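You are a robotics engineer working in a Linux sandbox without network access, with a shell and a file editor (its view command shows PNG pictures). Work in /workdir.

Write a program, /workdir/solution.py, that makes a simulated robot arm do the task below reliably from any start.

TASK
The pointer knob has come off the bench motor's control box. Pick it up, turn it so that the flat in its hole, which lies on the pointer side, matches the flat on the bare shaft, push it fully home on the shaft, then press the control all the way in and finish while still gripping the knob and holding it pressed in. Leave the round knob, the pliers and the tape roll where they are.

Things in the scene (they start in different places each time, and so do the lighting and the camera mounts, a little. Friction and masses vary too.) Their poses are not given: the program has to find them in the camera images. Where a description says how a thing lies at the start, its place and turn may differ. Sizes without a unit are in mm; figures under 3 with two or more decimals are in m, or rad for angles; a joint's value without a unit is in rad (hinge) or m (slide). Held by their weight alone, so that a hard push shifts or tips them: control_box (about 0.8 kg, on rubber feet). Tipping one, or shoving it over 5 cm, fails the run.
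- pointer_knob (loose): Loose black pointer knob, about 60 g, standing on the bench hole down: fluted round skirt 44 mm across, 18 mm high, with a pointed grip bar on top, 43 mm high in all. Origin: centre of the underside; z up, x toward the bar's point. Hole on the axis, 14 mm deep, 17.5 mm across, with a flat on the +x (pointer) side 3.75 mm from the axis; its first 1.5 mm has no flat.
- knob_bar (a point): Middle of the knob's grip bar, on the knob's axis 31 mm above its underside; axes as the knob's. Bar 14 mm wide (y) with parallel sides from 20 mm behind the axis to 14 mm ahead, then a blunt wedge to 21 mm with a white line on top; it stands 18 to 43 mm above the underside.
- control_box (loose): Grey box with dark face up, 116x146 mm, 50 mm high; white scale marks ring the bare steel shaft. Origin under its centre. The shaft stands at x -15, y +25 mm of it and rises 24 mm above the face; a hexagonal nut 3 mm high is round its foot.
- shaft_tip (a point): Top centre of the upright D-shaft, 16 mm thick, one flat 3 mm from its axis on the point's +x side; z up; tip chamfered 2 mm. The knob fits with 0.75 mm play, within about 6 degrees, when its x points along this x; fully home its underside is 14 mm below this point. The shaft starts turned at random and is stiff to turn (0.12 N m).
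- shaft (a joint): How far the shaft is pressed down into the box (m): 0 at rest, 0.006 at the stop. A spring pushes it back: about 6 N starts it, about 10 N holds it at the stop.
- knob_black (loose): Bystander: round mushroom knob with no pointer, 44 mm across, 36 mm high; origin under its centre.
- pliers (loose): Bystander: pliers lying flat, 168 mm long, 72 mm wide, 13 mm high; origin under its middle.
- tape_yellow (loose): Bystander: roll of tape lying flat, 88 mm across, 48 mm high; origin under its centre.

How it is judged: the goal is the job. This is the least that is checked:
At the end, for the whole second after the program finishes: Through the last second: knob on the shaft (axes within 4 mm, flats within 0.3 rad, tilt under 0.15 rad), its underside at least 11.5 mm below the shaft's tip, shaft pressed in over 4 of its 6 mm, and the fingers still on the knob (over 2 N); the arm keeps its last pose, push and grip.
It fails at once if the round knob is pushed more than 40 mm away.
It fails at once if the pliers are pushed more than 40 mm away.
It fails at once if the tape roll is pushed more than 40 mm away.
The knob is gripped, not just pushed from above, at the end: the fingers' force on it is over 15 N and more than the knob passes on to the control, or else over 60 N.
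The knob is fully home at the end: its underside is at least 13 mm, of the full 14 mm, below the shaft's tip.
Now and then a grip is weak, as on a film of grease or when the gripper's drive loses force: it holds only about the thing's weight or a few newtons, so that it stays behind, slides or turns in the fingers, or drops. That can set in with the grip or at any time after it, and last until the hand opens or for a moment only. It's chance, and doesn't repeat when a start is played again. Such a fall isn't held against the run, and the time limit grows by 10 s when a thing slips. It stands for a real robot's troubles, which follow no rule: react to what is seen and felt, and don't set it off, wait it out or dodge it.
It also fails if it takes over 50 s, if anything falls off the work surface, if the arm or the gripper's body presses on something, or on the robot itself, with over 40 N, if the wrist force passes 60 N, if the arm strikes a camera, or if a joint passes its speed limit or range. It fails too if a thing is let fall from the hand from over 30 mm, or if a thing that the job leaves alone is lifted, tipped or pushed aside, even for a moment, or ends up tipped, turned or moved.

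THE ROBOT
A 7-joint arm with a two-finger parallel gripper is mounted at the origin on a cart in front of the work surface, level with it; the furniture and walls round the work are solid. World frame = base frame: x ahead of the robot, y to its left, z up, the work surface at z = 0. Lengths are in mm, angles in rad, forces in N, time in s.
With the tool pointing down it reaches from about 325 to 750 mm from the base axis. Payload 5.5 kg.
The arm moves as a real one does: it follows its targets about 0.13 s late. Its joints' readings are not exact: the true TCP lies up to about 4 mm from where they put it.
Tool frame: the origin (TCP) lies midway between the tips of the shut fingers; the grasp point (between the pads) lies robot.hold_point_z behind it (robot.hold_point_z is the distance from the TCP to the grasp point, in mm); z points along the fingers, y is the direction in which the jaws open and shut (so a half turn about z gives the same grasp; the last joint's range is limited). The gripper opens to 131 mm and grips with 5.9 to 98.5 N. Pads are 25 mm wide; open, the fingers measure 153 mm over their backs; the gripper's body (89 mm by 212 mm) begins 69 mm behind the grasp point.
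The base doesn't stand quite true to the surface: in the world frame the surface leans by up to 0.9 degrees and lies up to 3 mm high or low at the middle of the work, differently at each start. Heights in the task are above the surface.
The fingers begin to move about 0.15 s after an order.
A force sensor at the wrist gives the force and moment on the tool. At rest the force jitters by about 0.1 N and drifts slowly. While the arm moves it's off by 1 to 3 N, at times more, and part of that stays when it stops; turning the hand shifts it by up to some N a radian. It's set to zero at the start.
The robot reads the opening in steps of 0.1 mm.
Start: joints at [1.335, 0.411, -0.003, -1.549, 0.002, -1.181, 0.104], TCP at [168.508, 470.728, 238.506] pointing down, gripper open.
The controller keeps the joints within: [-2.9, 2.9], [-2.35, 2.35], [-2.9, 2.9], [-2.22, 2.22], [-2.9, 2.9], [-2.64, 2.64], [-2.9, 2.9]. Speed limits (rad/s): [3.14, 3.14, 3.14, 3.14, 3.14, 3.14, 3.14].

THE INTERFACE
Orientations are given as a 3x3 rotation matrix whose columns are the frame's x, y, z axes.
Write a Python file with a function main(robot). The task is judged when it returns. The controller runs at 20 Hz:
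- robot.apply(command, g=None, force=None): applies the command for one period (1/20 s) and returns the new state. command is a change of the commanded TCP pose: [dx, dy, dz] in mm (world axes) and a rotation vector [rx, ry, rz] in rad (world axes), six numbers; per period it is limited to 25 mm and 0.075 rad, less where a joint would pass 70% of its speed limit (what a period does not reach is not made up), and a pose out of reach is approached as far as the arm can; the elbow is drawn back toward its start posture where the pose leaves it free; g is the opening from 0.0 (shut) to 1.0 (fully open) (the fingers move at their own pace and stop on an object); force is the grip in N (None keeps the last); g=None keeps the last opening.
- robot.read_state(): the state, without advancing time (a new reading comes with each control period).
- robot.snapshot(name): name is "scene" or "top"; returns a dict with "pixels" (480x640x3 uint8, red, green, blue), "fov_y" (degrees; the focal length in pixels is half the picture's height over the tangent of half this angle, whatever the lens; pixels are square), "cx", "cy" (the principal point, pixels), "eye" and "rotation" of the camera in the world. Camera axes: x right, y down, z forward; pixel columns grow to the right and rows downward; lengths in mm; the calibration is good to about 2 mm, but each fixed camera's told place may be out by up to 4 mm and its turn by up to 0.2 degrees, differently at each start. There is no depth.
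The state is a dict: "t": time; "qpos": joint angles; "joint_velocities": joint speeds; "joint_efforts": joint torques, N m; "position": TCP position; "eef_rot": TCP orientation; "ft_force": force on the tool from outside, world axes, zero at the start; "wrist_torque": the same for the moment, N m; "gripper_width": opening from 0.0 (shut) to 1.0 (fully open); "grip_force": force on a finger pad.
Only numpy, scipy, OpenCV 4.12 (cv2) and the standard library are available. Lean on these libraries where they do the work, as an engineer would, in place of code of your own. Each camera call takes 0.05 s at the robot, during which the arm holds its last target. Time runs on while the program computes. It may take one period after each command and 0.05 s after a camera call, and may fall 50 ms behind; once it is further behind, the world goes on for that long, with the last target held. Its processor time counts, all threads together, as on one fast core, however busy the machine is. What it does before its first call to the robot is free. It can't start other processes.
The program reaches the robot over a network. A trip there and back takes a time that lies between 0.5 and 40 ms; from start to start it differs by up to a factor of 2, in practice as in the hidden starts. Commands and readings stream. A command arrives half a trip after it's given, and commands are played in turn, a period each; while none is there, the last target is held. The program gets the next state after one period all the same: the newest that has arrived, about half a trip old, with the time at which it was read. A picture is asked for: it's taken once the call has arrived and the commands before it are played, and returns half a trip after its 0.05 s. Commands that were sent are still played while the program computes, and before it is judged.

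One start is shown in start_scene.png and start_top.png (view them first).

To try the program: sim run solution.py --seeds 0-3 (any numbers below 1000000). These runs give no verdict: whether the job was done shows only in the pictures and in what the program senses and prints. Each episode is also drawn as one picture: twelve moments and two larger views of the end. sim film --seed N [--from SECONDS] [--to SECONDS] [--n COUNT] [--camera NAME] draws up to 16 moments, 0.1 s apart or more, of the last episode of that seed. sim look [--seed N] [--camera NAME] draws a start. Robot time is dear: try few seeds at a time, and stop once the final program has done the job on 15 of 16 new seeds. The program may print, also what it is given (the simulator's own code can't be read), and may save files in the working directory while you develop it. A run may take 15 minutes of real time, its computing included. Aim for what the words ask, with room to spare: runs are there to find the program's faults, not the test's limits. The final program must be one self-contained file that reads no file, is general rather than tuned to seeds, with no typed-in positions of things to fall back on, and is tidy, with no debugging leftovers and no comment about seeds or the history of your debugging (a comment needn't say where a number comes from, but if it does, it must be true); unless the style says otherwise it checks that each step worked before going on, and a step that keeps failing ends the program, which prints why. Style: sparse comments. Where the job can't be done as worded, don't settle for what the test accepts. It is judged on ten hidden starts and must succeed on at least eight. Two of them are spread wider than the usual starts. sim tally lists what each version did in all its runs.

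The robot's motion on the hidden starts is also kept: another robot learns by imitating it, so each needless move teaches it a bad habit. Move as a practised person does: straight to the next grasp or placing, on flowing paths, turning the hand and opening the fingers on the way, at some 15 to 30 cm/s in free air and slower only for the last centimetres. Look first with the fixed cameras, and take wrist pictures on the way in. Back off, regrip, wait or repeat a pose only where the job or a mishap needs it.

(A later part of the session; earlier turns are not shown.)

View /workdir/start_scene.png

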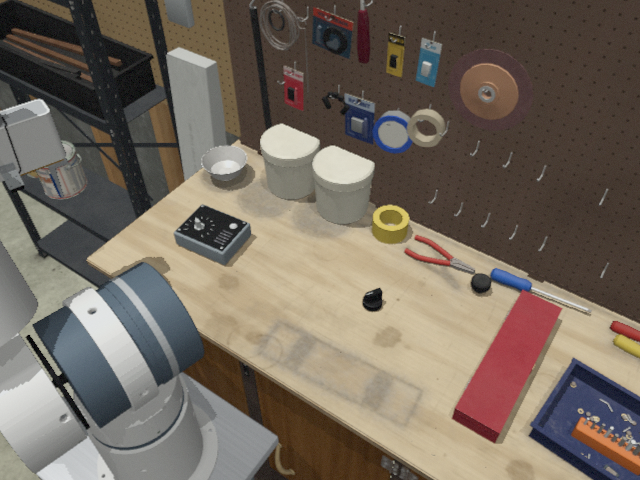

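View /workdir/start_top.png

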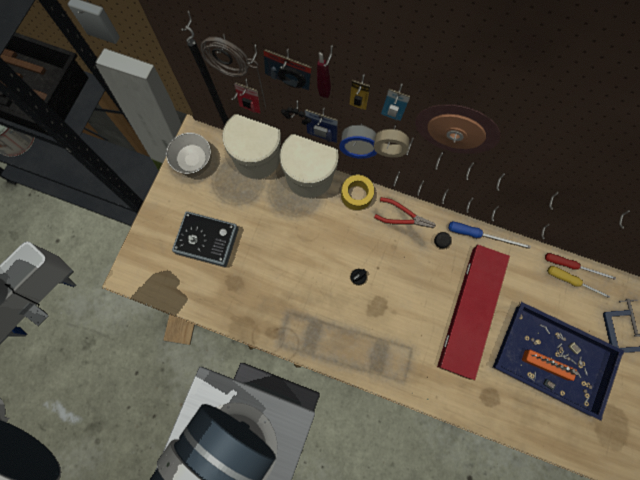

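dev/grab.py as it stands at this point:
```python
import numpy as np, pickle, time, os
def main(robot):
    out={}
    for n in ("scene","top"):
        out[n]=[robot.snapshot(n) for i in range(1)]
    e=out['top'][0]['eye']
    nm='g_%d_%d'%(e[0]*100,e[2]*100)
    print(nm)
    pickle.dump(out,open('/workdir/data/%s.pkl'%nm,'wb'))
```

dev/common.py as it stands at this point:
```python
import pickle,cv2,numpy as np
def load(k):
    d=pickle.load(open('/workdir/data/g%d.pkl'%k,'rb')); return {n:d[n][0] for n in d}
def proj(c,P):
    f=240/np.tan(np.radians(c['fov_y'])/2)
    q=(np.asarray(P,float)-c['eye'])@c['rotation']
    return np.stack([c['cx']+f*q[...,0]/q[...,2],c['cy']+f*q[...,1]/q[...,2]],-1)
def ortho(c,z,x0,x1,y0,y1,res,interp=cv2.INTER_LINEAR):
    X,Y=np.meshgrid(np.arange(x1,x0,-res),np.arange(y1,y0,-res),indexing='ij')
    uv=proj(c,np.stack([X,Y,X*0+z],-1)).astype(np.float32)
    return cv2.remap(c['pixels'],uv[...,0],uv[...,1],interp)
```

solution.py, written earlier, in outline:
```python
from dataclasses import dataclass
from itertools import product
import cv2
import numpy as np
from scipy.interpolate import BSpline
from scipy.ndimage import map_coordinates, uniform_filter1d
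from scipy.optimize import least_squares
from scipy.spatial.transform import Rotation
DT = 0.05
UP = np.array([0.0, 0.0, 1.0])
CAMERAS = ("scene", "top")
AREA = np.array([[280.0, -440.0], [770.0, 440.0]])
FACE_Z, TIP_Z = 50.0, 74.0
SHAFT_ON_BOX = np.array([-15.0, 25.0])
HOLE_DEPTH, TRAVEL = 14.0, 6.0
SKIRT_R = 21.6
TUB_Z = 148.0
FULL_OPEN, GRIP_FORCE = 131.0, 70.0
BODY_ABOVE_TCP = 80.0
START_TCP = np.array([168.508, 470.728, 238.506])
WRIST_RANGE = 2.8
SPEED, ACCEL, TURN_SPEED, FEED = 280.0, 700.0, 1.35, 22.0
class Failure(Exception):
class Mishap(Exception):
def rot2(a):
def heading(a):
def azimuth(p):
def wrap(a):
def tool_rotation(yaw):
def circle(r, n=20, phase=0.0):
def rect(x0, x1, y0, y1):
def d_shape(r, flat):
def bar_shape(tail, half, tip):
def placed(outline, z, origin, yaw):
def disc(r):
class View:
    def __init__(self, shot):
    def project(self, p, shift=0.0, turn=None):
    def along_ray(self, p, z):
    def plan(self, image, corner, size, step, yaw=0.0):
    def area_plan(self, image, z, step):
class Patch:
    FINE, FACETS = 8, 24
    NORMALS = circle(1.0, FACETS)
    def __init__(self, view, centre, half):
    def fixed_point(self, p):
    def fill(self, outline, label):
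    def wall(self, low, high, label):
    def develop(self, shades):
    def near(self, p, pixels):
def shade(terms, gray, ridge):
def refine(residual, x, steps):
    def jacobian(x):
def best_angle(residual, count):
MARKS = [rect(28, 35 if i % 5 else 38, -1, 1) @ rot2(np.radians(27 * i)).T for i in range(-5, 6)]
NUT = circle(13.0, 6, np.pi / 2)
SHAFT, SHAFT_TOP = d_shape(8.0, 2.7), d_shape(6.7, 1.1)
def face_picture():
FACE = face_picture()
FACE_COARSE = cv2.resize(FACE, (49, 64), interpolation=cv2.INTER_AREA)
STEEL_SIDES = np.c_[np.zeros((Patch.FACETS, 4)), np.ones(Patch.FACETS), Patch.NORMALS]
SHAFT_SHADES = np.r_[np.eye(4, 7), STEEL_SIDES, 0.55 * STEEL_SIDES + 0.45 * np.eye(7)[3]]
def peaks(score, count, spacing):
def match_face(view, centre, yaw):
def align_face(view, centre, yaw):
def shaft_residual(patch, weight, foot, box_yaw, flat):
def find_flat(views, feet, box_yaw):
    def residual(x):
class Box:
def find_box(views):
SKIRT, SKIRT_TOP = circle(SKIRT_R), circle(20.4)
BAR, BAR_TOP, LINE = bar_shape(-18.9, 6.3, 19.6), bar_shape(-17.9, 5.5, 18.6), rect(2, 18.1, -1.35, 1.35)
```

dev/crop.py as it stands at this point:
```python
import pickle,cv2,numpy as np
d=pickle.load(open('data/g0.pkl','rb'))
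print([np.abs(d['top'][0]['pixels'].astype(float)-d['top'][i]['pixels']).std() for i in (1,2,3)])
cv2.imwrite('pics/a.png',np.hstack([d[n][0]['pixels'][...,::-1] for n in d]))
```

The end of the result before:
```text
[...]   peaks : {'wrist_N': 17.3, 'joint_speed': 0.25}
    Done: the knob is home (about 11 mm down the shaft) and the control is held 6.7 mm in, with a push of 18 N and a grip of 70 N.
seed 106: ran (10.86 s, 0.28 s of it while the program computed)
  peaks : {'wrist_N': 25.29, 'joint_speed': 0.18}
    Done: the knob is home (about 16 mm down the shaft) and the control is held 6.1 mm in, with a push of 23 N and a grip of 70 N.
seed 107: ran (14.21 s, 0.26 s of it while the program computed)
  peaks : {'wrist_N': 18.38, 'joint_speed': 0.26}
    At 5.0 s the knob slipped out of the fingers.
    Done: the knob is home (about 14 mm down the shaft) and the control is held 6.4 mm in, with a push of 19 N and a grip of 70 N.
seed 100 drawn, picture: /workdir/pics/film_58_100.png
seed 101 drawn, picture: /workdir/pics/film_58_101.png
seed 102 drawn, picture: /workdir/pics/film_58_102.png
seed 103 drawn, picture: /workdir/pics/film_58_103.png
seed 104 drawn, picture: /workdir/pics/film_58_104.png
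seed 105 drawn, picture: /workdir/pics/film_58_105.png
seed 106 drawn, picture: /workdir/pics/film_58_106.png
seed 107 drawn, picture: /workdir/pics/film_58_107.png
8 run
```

```bash
cd /workdir; sim run solution.py --seeds 108-115 | sed 's/(forces.*limit)//' | grep -v 'printed\|drawn'; python3 - <<'E'
import cv2,glob,numpy as np
t=[]
for k in range(100,116):
    im=cv2.imread(glob.glob('pics/film_*_%d.png'%k)[0]); s=im[675:,600:]
    t.append(cv2.resize(s[130:380,110:450],None,fx=1.45,fy=1.45,interpolation=cv2.INTER_CUBIC))
cv2.imwrite('pics/a.png',np.vstack([np.hstack(t[i*4:i*4+4]) for i in range(4)]))
E
```

View /workdir/pics/a.png

View /workdir/pics/film_58_107.png

```text
seed 108: ran (11.63 s, 0.3 s of it while the program computed)
  peaks : {'wrist_N': 32.16, 'joint_speed': 0.35}
    Done: the knob is home (about 13 mm down the shaft) and the control is held 6.1 mm in, with a push of 28 N and a grip of 70 N.
seed 109: ran (10.03 s, 0.27 s of it while the program computed)
  peaks : {'wrist_N': 19.45, 'joint_speed': 0.22}
    Done: the knob is home (about 13 mm down the shaft) and the control is held 5.7 mm in, with a push of 20 N and a grip of 70 N.
seed 110: ran (10.72 s, 0.34 s of it while the program computed)
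  peaks : {'wrist_N': 24.76, 'joint_speed': 0.16}
    Done: the knob is home (about 14 mm down the shaft) and the control is held 5.9 mm in, with a push of 23 N and a grip of 70 N.
seed 111: ran (14.01 s, 0.29 s of it while the program computed)
  peaks : {'wrist_N': 22.46, 'joint_speed': 0.23}
    Done: the knob is home (about 14 mm down the shaft) and the control is held 6.5 mm in, with a push of 22 N and a grip of 70 N.
seed 112: ran (1.69 s, 0.24 s of it while the program computed)
  peaks : {'wrist_N': 0.31, 'joint_speed': 0.0}
    Stopped: the control box is not to be seen.
seed 113: ran (11.66 s, 0.32 s of it while the program computed)
  peaks : {'wrist_N': 18.74, 'joint_speed': 0.23}
    Done: the knob is home (about 13 mm down the shaft) and the control is held 6.4 mm in, with a push of 18 N and a grip of 70 N.
seed 114: ran (11.07 s, 0.33 s of it while the program computed)
  peaks : {'wrist_N': 36.58, 'joint_speed': 0.31}
    Done: the knob is home (about 13 mm down the shaft) and the control is held 6.6 mm in, with a push of 25 N and a grip of 70 N.
seed 115: ran (12.39 s, 0.28 s of it while the program computed)
  peaks : {'wrist_N': 25.46, 'joint_speed': 0.37}
    Done: the knob is home (about 14 mm down the shaft) and the control is held 6.2 mm in, with a push of 26 N and a grip of 70 N.
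8 run
Traceback (most recent call last):
  File "<stdin>", line 4, in <module>
IndexError: list index out of range
```

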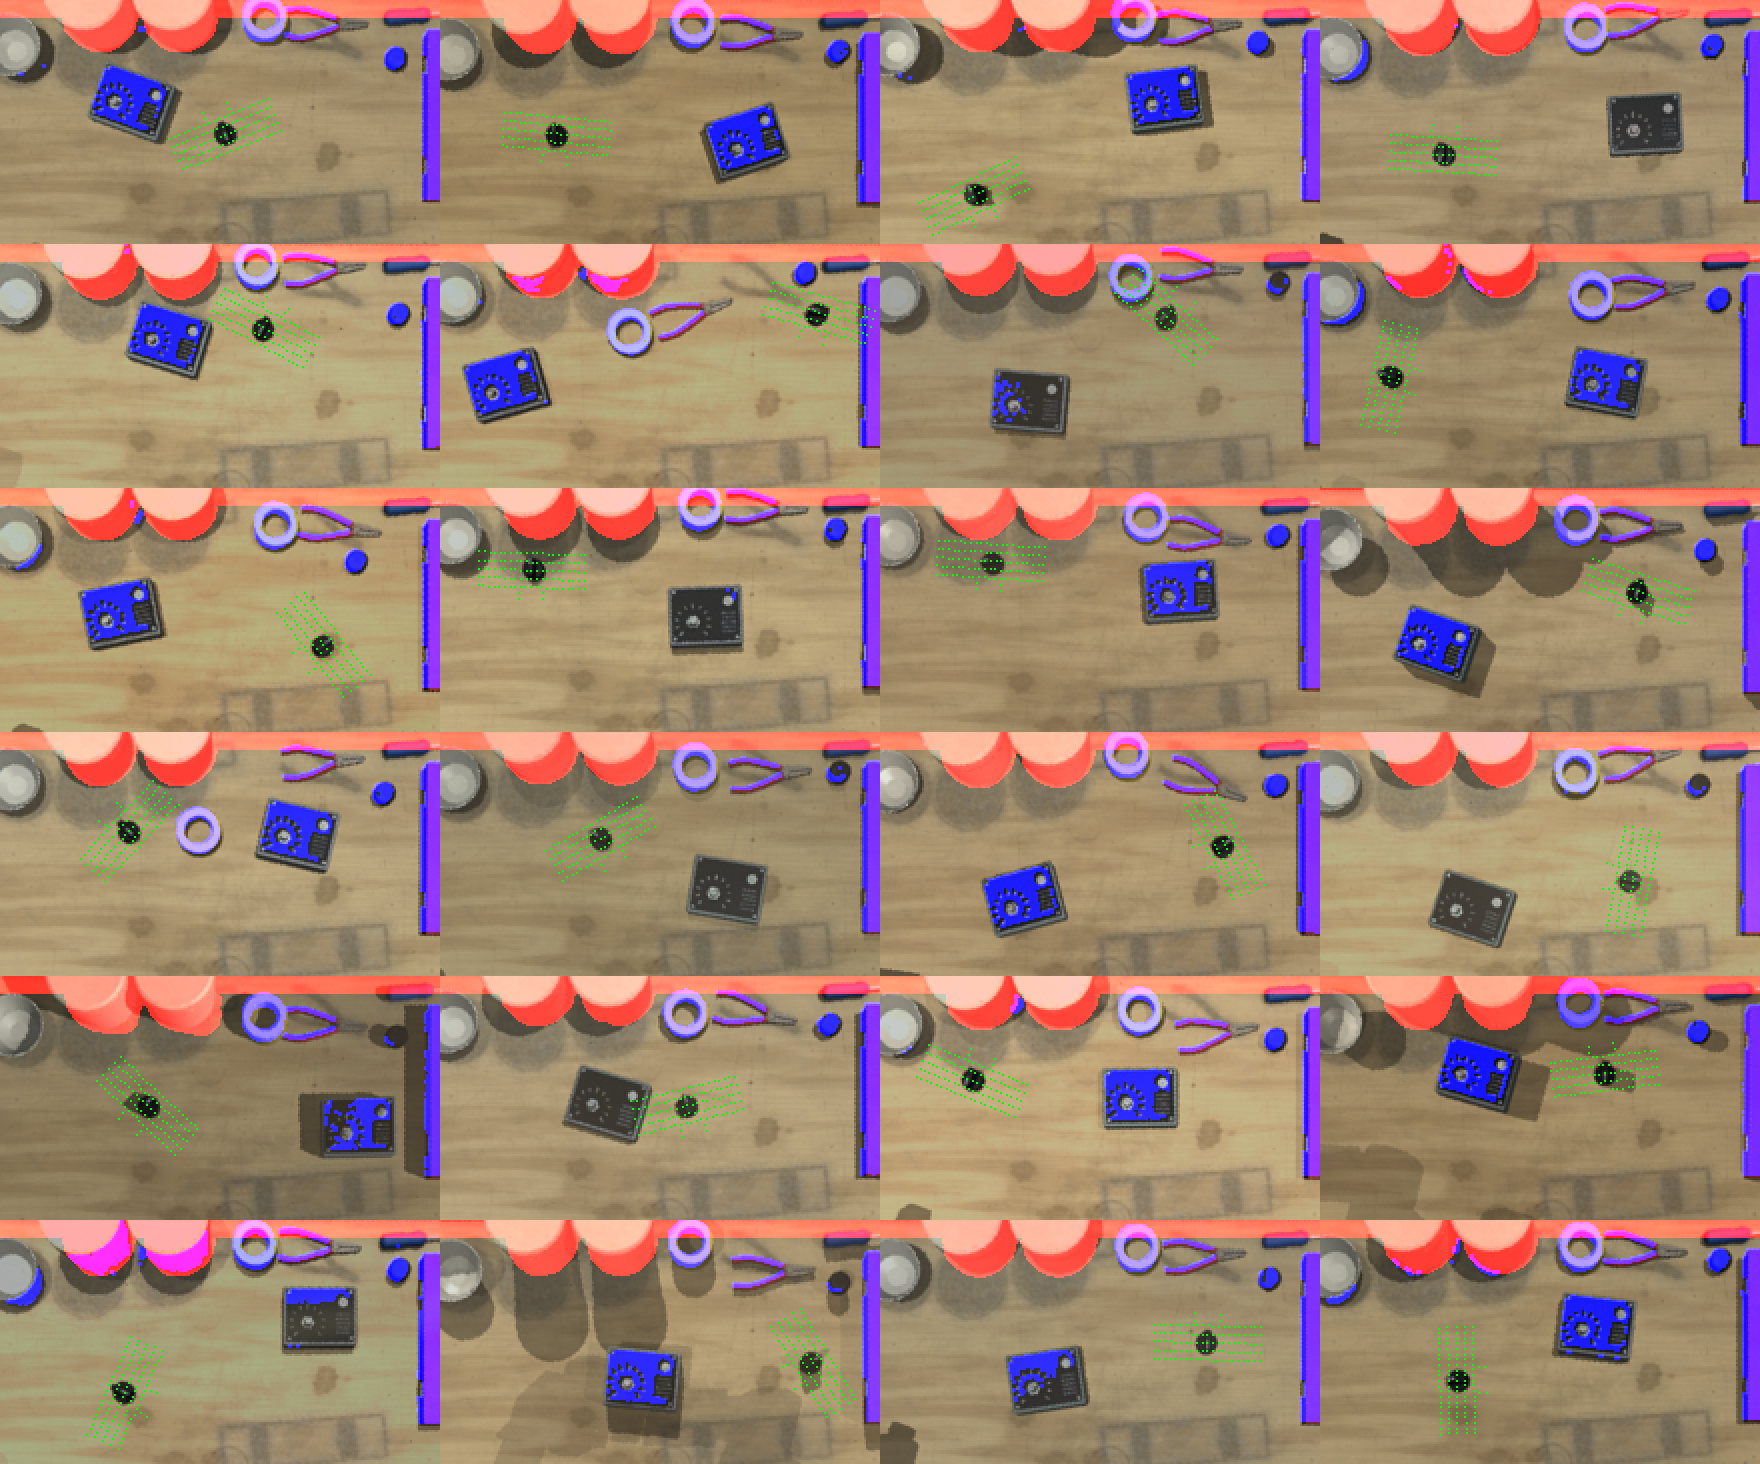

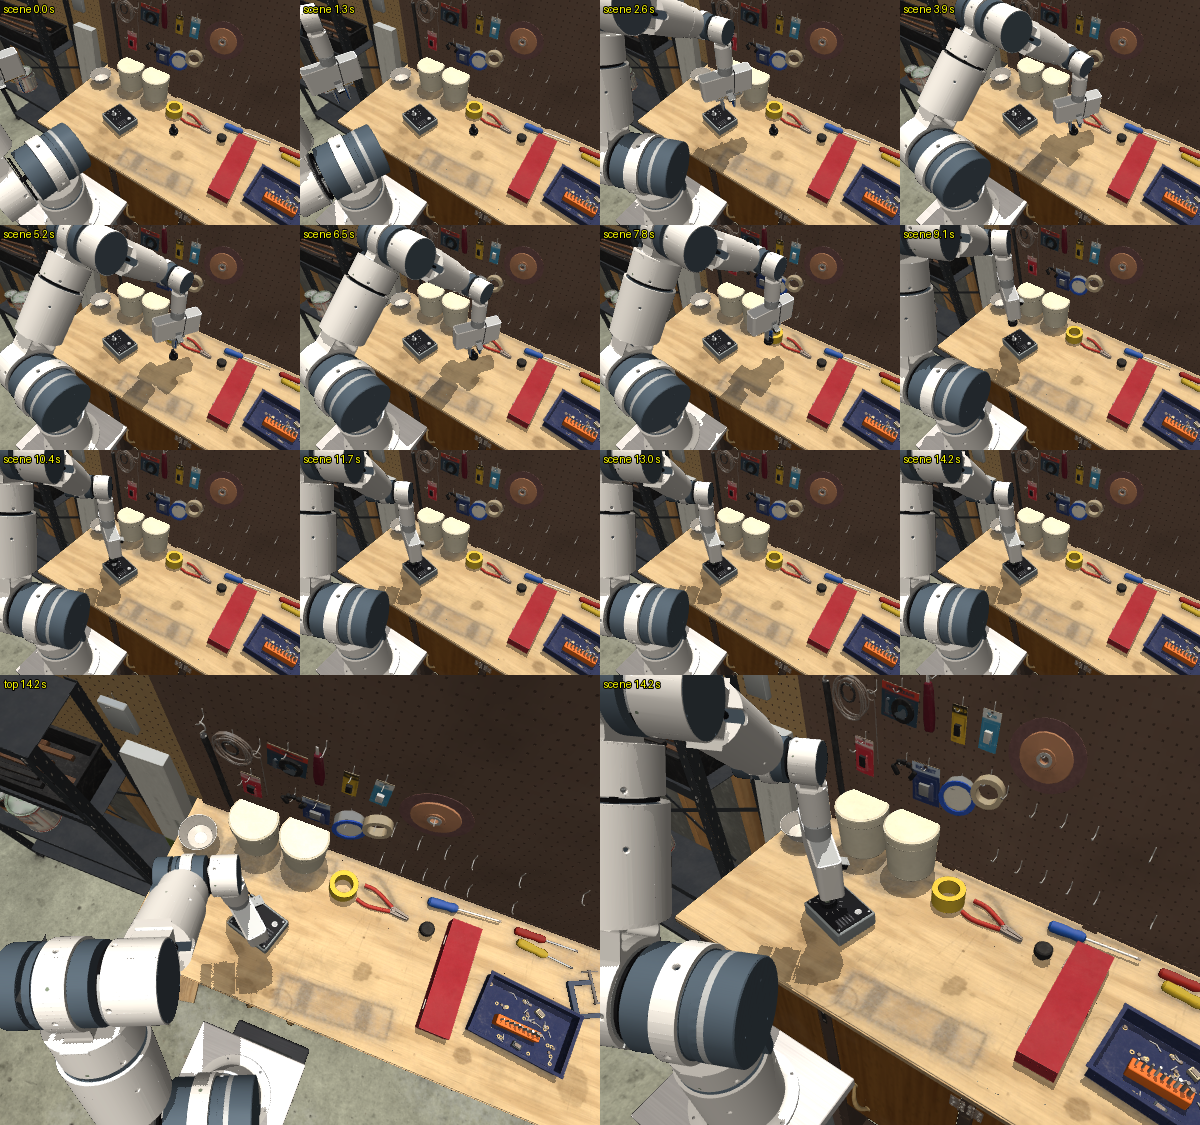

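```bash
cd /workdir; sim run dev/grab.py --seeds 112,200-229 > dev/log.txt; python3 - <<'E'
import re,os
t=open('dev/log.txt').read()
for s,n in re.findall(r'seed (\d+):.*?(g_\S+)',t,re.S): os.rename(f'data/{n}.pkl',f'data/g{s}.pkl')
E
cat > dev/p5.py <<'E'
import sys,time,pickle,glob; sys.path[:0]=['dev','.']
from common import load; from solution import *; import solution as S
class A: goal_yaw=1.228
ims=[]; L=[]
np.set_printoptions(precision=2,suppress=True,linewidth=200)
oa,ok=S.align_face,S.fit_knob
def af(*a): r=oa(*a); L.append('B%.2f'%r[0]); return r
def fk(*a): r=ok(*a); L.append('K%.2f/%.1f'%r[2:]); return r
S.align_face,S.fit_knob=af,fk
for k in [112]+list(range(200,230))+(list(range(16)) if len(sys.argv)>1 else []):
    views=[View(load(k)[n]) for n in CAMERAS]; L.clear(); im=views[1].area_plan(views[1].rgb,25,4.).copy(); t=time.process_time()
    try:
        box=find_box(views); knob=find_knob(views,box); room=room_map(views); g=choose_grasp(A,views,room,box,knob); lo=choose_lookout(views[0],box,knob,g)
        print(k,*L,'| flat-box %.0f'%np.degrees(wrap(box.flat-box.yaw)),g.width,g.offset,(lo[0]-box.foot).round(),'gap %.0f'%clearance(room,HAND,knob.base,g.pick_yaw),'%.2f'%(time.process_time()-t))
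        im[room<=0,0]=255
        for p in (placed(HAND,0,knob.base,g.pick_yaw)[:,:2]-AREA[0])/4:
            if 0<=p[0]<im.shape[1] and 0<=p[1]<im.shape[0]: im[int(p[1]),int(p[0])]=(0,255,0)
    except Exception as e: print(k,*L,'FAIL',repr(e))
    ims.append(cv2.resize(im.transpose(1,0,2)[::-1,::-1],None,fx=1.7,fy=1.7))
ims=(ims+[ims[0]]*4)[:35]
cv2.imwrite('pics/a.png',np.vstack([np.hstack(ims[i*5:i*5+5]) for i in range(7)])[...,::-1])
E
OMP_NUM_THREADS=1 python3 dev/p5.py
```

View /workdir/pics/a.png

```text
112 B0.68 B0.94 B0.17 B0.25 B0.37 B0.26 B0.26 B0.30 B0.25 B0.27 FAIL Failure('the control box is not to be seen')
200 B0.91 B0.94 K0.70/1.0 K1.04/2.0 | flat-box -6 14.0 0 [  0.   0. 109.] gap 157 0.25
201 B0.94 B0.96 K0.73/1.0 K0.96/2.3 | flat-box 17 14.0 0 [  0.   0. 124.] gap 165 0.25
202 B0.92 B0.92 K0.84/1.2 K0.99/2.7 | flat-box 14 14.0 0 [  0.   0. 124.] gap 108 0.25
203 B0.91 B0.90 K1.32/2.9 K1.02/4.4 | flat-box 4 14.0 0 [ 0.  0. 69.] gap 238 0.26
204 B0.94 B0.93 K0.94/2.6 K1.09/3.3 | flat-box 23 14.0 0 [  0.   0. 109.] gap 85 0.30
205 B0.94 B0.93 K1.24/1.7 K1.13/1.9 | flat-box 27 14.0 0 [  0.   0. 124.] gap 21 0.27
206 B0.94 B0.93 K0.89/2.3 K0.88/2.0 | flat-box 22 14.0 0 [  0.   0. 109.] gap 221 0.23
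207 B0.92 B0.93 K1.19/3.2 K1.37/3.5 | flat-box 26 41.0 0 [ 0.  0. 69.] gap 53 0.28
208 B0.92 B0.92 K1.15/0.9 K0.97/1.3 | flat-box -19 41.0 0 [  0.   0. 124.] gap 20 0.27
209 B0.94 B0.96 K0.92/1.4 K1.18/2.4 | flat-box -9 41.0 0 [ 6. 19. 94.] gap 15 0.29
210 B0.95 B0.96 K1.03/1.4 K1.24/1.7 | flat-box 6 14.0 0 [15. 58. 94.] gap 20 0.27
211 B0.94 B0.93 K1.14/1.3 K0.89/0.9 | flat-box 4 14.0 0 [  0.   0. 124.] gap 104 0.28
212 B0.93 B0.93 K0.00/9.8 K0.61/1.0 K0.83/0.9 | flat-box 15 14.0 0 [ 9. 59. 94.] gap 111 0.33
213 B0.94 B0.96 K0.71/0.8 K1.04/2.1 | flat-box -28 14.0 0 [ 4. 40. 79.] gap 67 0.25
214 B0.93 B0.94 K0.00/3.8 K0.70/1.1 K1.05/3.6 | flat-box 12 14.0 0 [  0.   0. 124.] gap 212 0.33
215 B0.92 B0.93 K0.79/2.6 K1.00/2.6 | flat-box 12 14.0 0 [-6. 60. 64.] gap 147 0.26
216 B0.94 B0.95 K1.12/2.2 K0.94/2.9 | flat-box -26 14.0 0 [  0.   0. 124.] gap 240 0.26
217 B0.92 B0.92 K0.92/1.6 K1.03/2.0 | flat-box -29 14.0 0 [  0.   0. 124.] gap 96 0.26
218 B0.93 B0.94 K1.03/1.8 K0.26/17.9 K0.02/3.5 K1.47/27.3 K0.00/7.3 K0.00/15.9 FAIL AttributeError("'NoneType' object has no attribute 'base'")
219 B0.94 B0.92 K0.00/5.5 K0.76/1.0 K0.71/1.1 | flat-box -18 14.0 0 [  0.   0. 124.] gap 131 0.33
220 B0.93 B0.94 K1.00/2.2 K1.06/2.6 | flat-box 19 14.0 0 [ 1. 60. 94.] gap 84 0.26
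221 B0.93 B0.94 K0.02/2.2 K0.84/0.6 K1.16/2.4 | flat-box 7 14.0 0 [  0.   0. 124.] gap 169 0.35
222 B0.93 B0.95 K0.04/4.2 K0.83/0.9 K1.27/2.1 | flat-box 2 14.0 0 [ 0.  0. 69.] gap 22 0.30
223 B0.93 B0.93 K1.68/2.4 K1.78/4.6 | flat-box 13 41.0 0 [16. 36. 79.] gap 25 0.28
224 B0.92 B0.93 K0.05/3.1 K0.76/1.4 K1.45/3.6 | flat-box -26 41.0 0 [27. 54. 64.] gap 36 0.35
225 B0.91 B0.92 K1.02/1.2 K1.05/2.8 | flat-box 24 14.0 0 [  0.   0. 109.] gap 58 0.25
226 B0.93 B0.95 K0.00/4.6 K0.66/1.1 K1.19/1.8 | flat-box 7 14.0 0 [ 0.  0. 69.] gap 130 0.32
227 B0.94 B0.95 K0.75/0.9 K1.04/2.6 | flat-box -19 14.0 0 [-7. 60. 64.] gap 113 0.24
228 B0.92 B0.94 K0.00/8.2 K0.70/3.1 K1.11/4.4 | flat-box 23 14.0 0 [ 0.  0. 94.] gap 46 0.31
229 B0.94 B0.94 K0.93/0.8 K0.96/1.9 | flat-box 22 14.0 0 [  0.   0. 109.] gap 214 0.27
```

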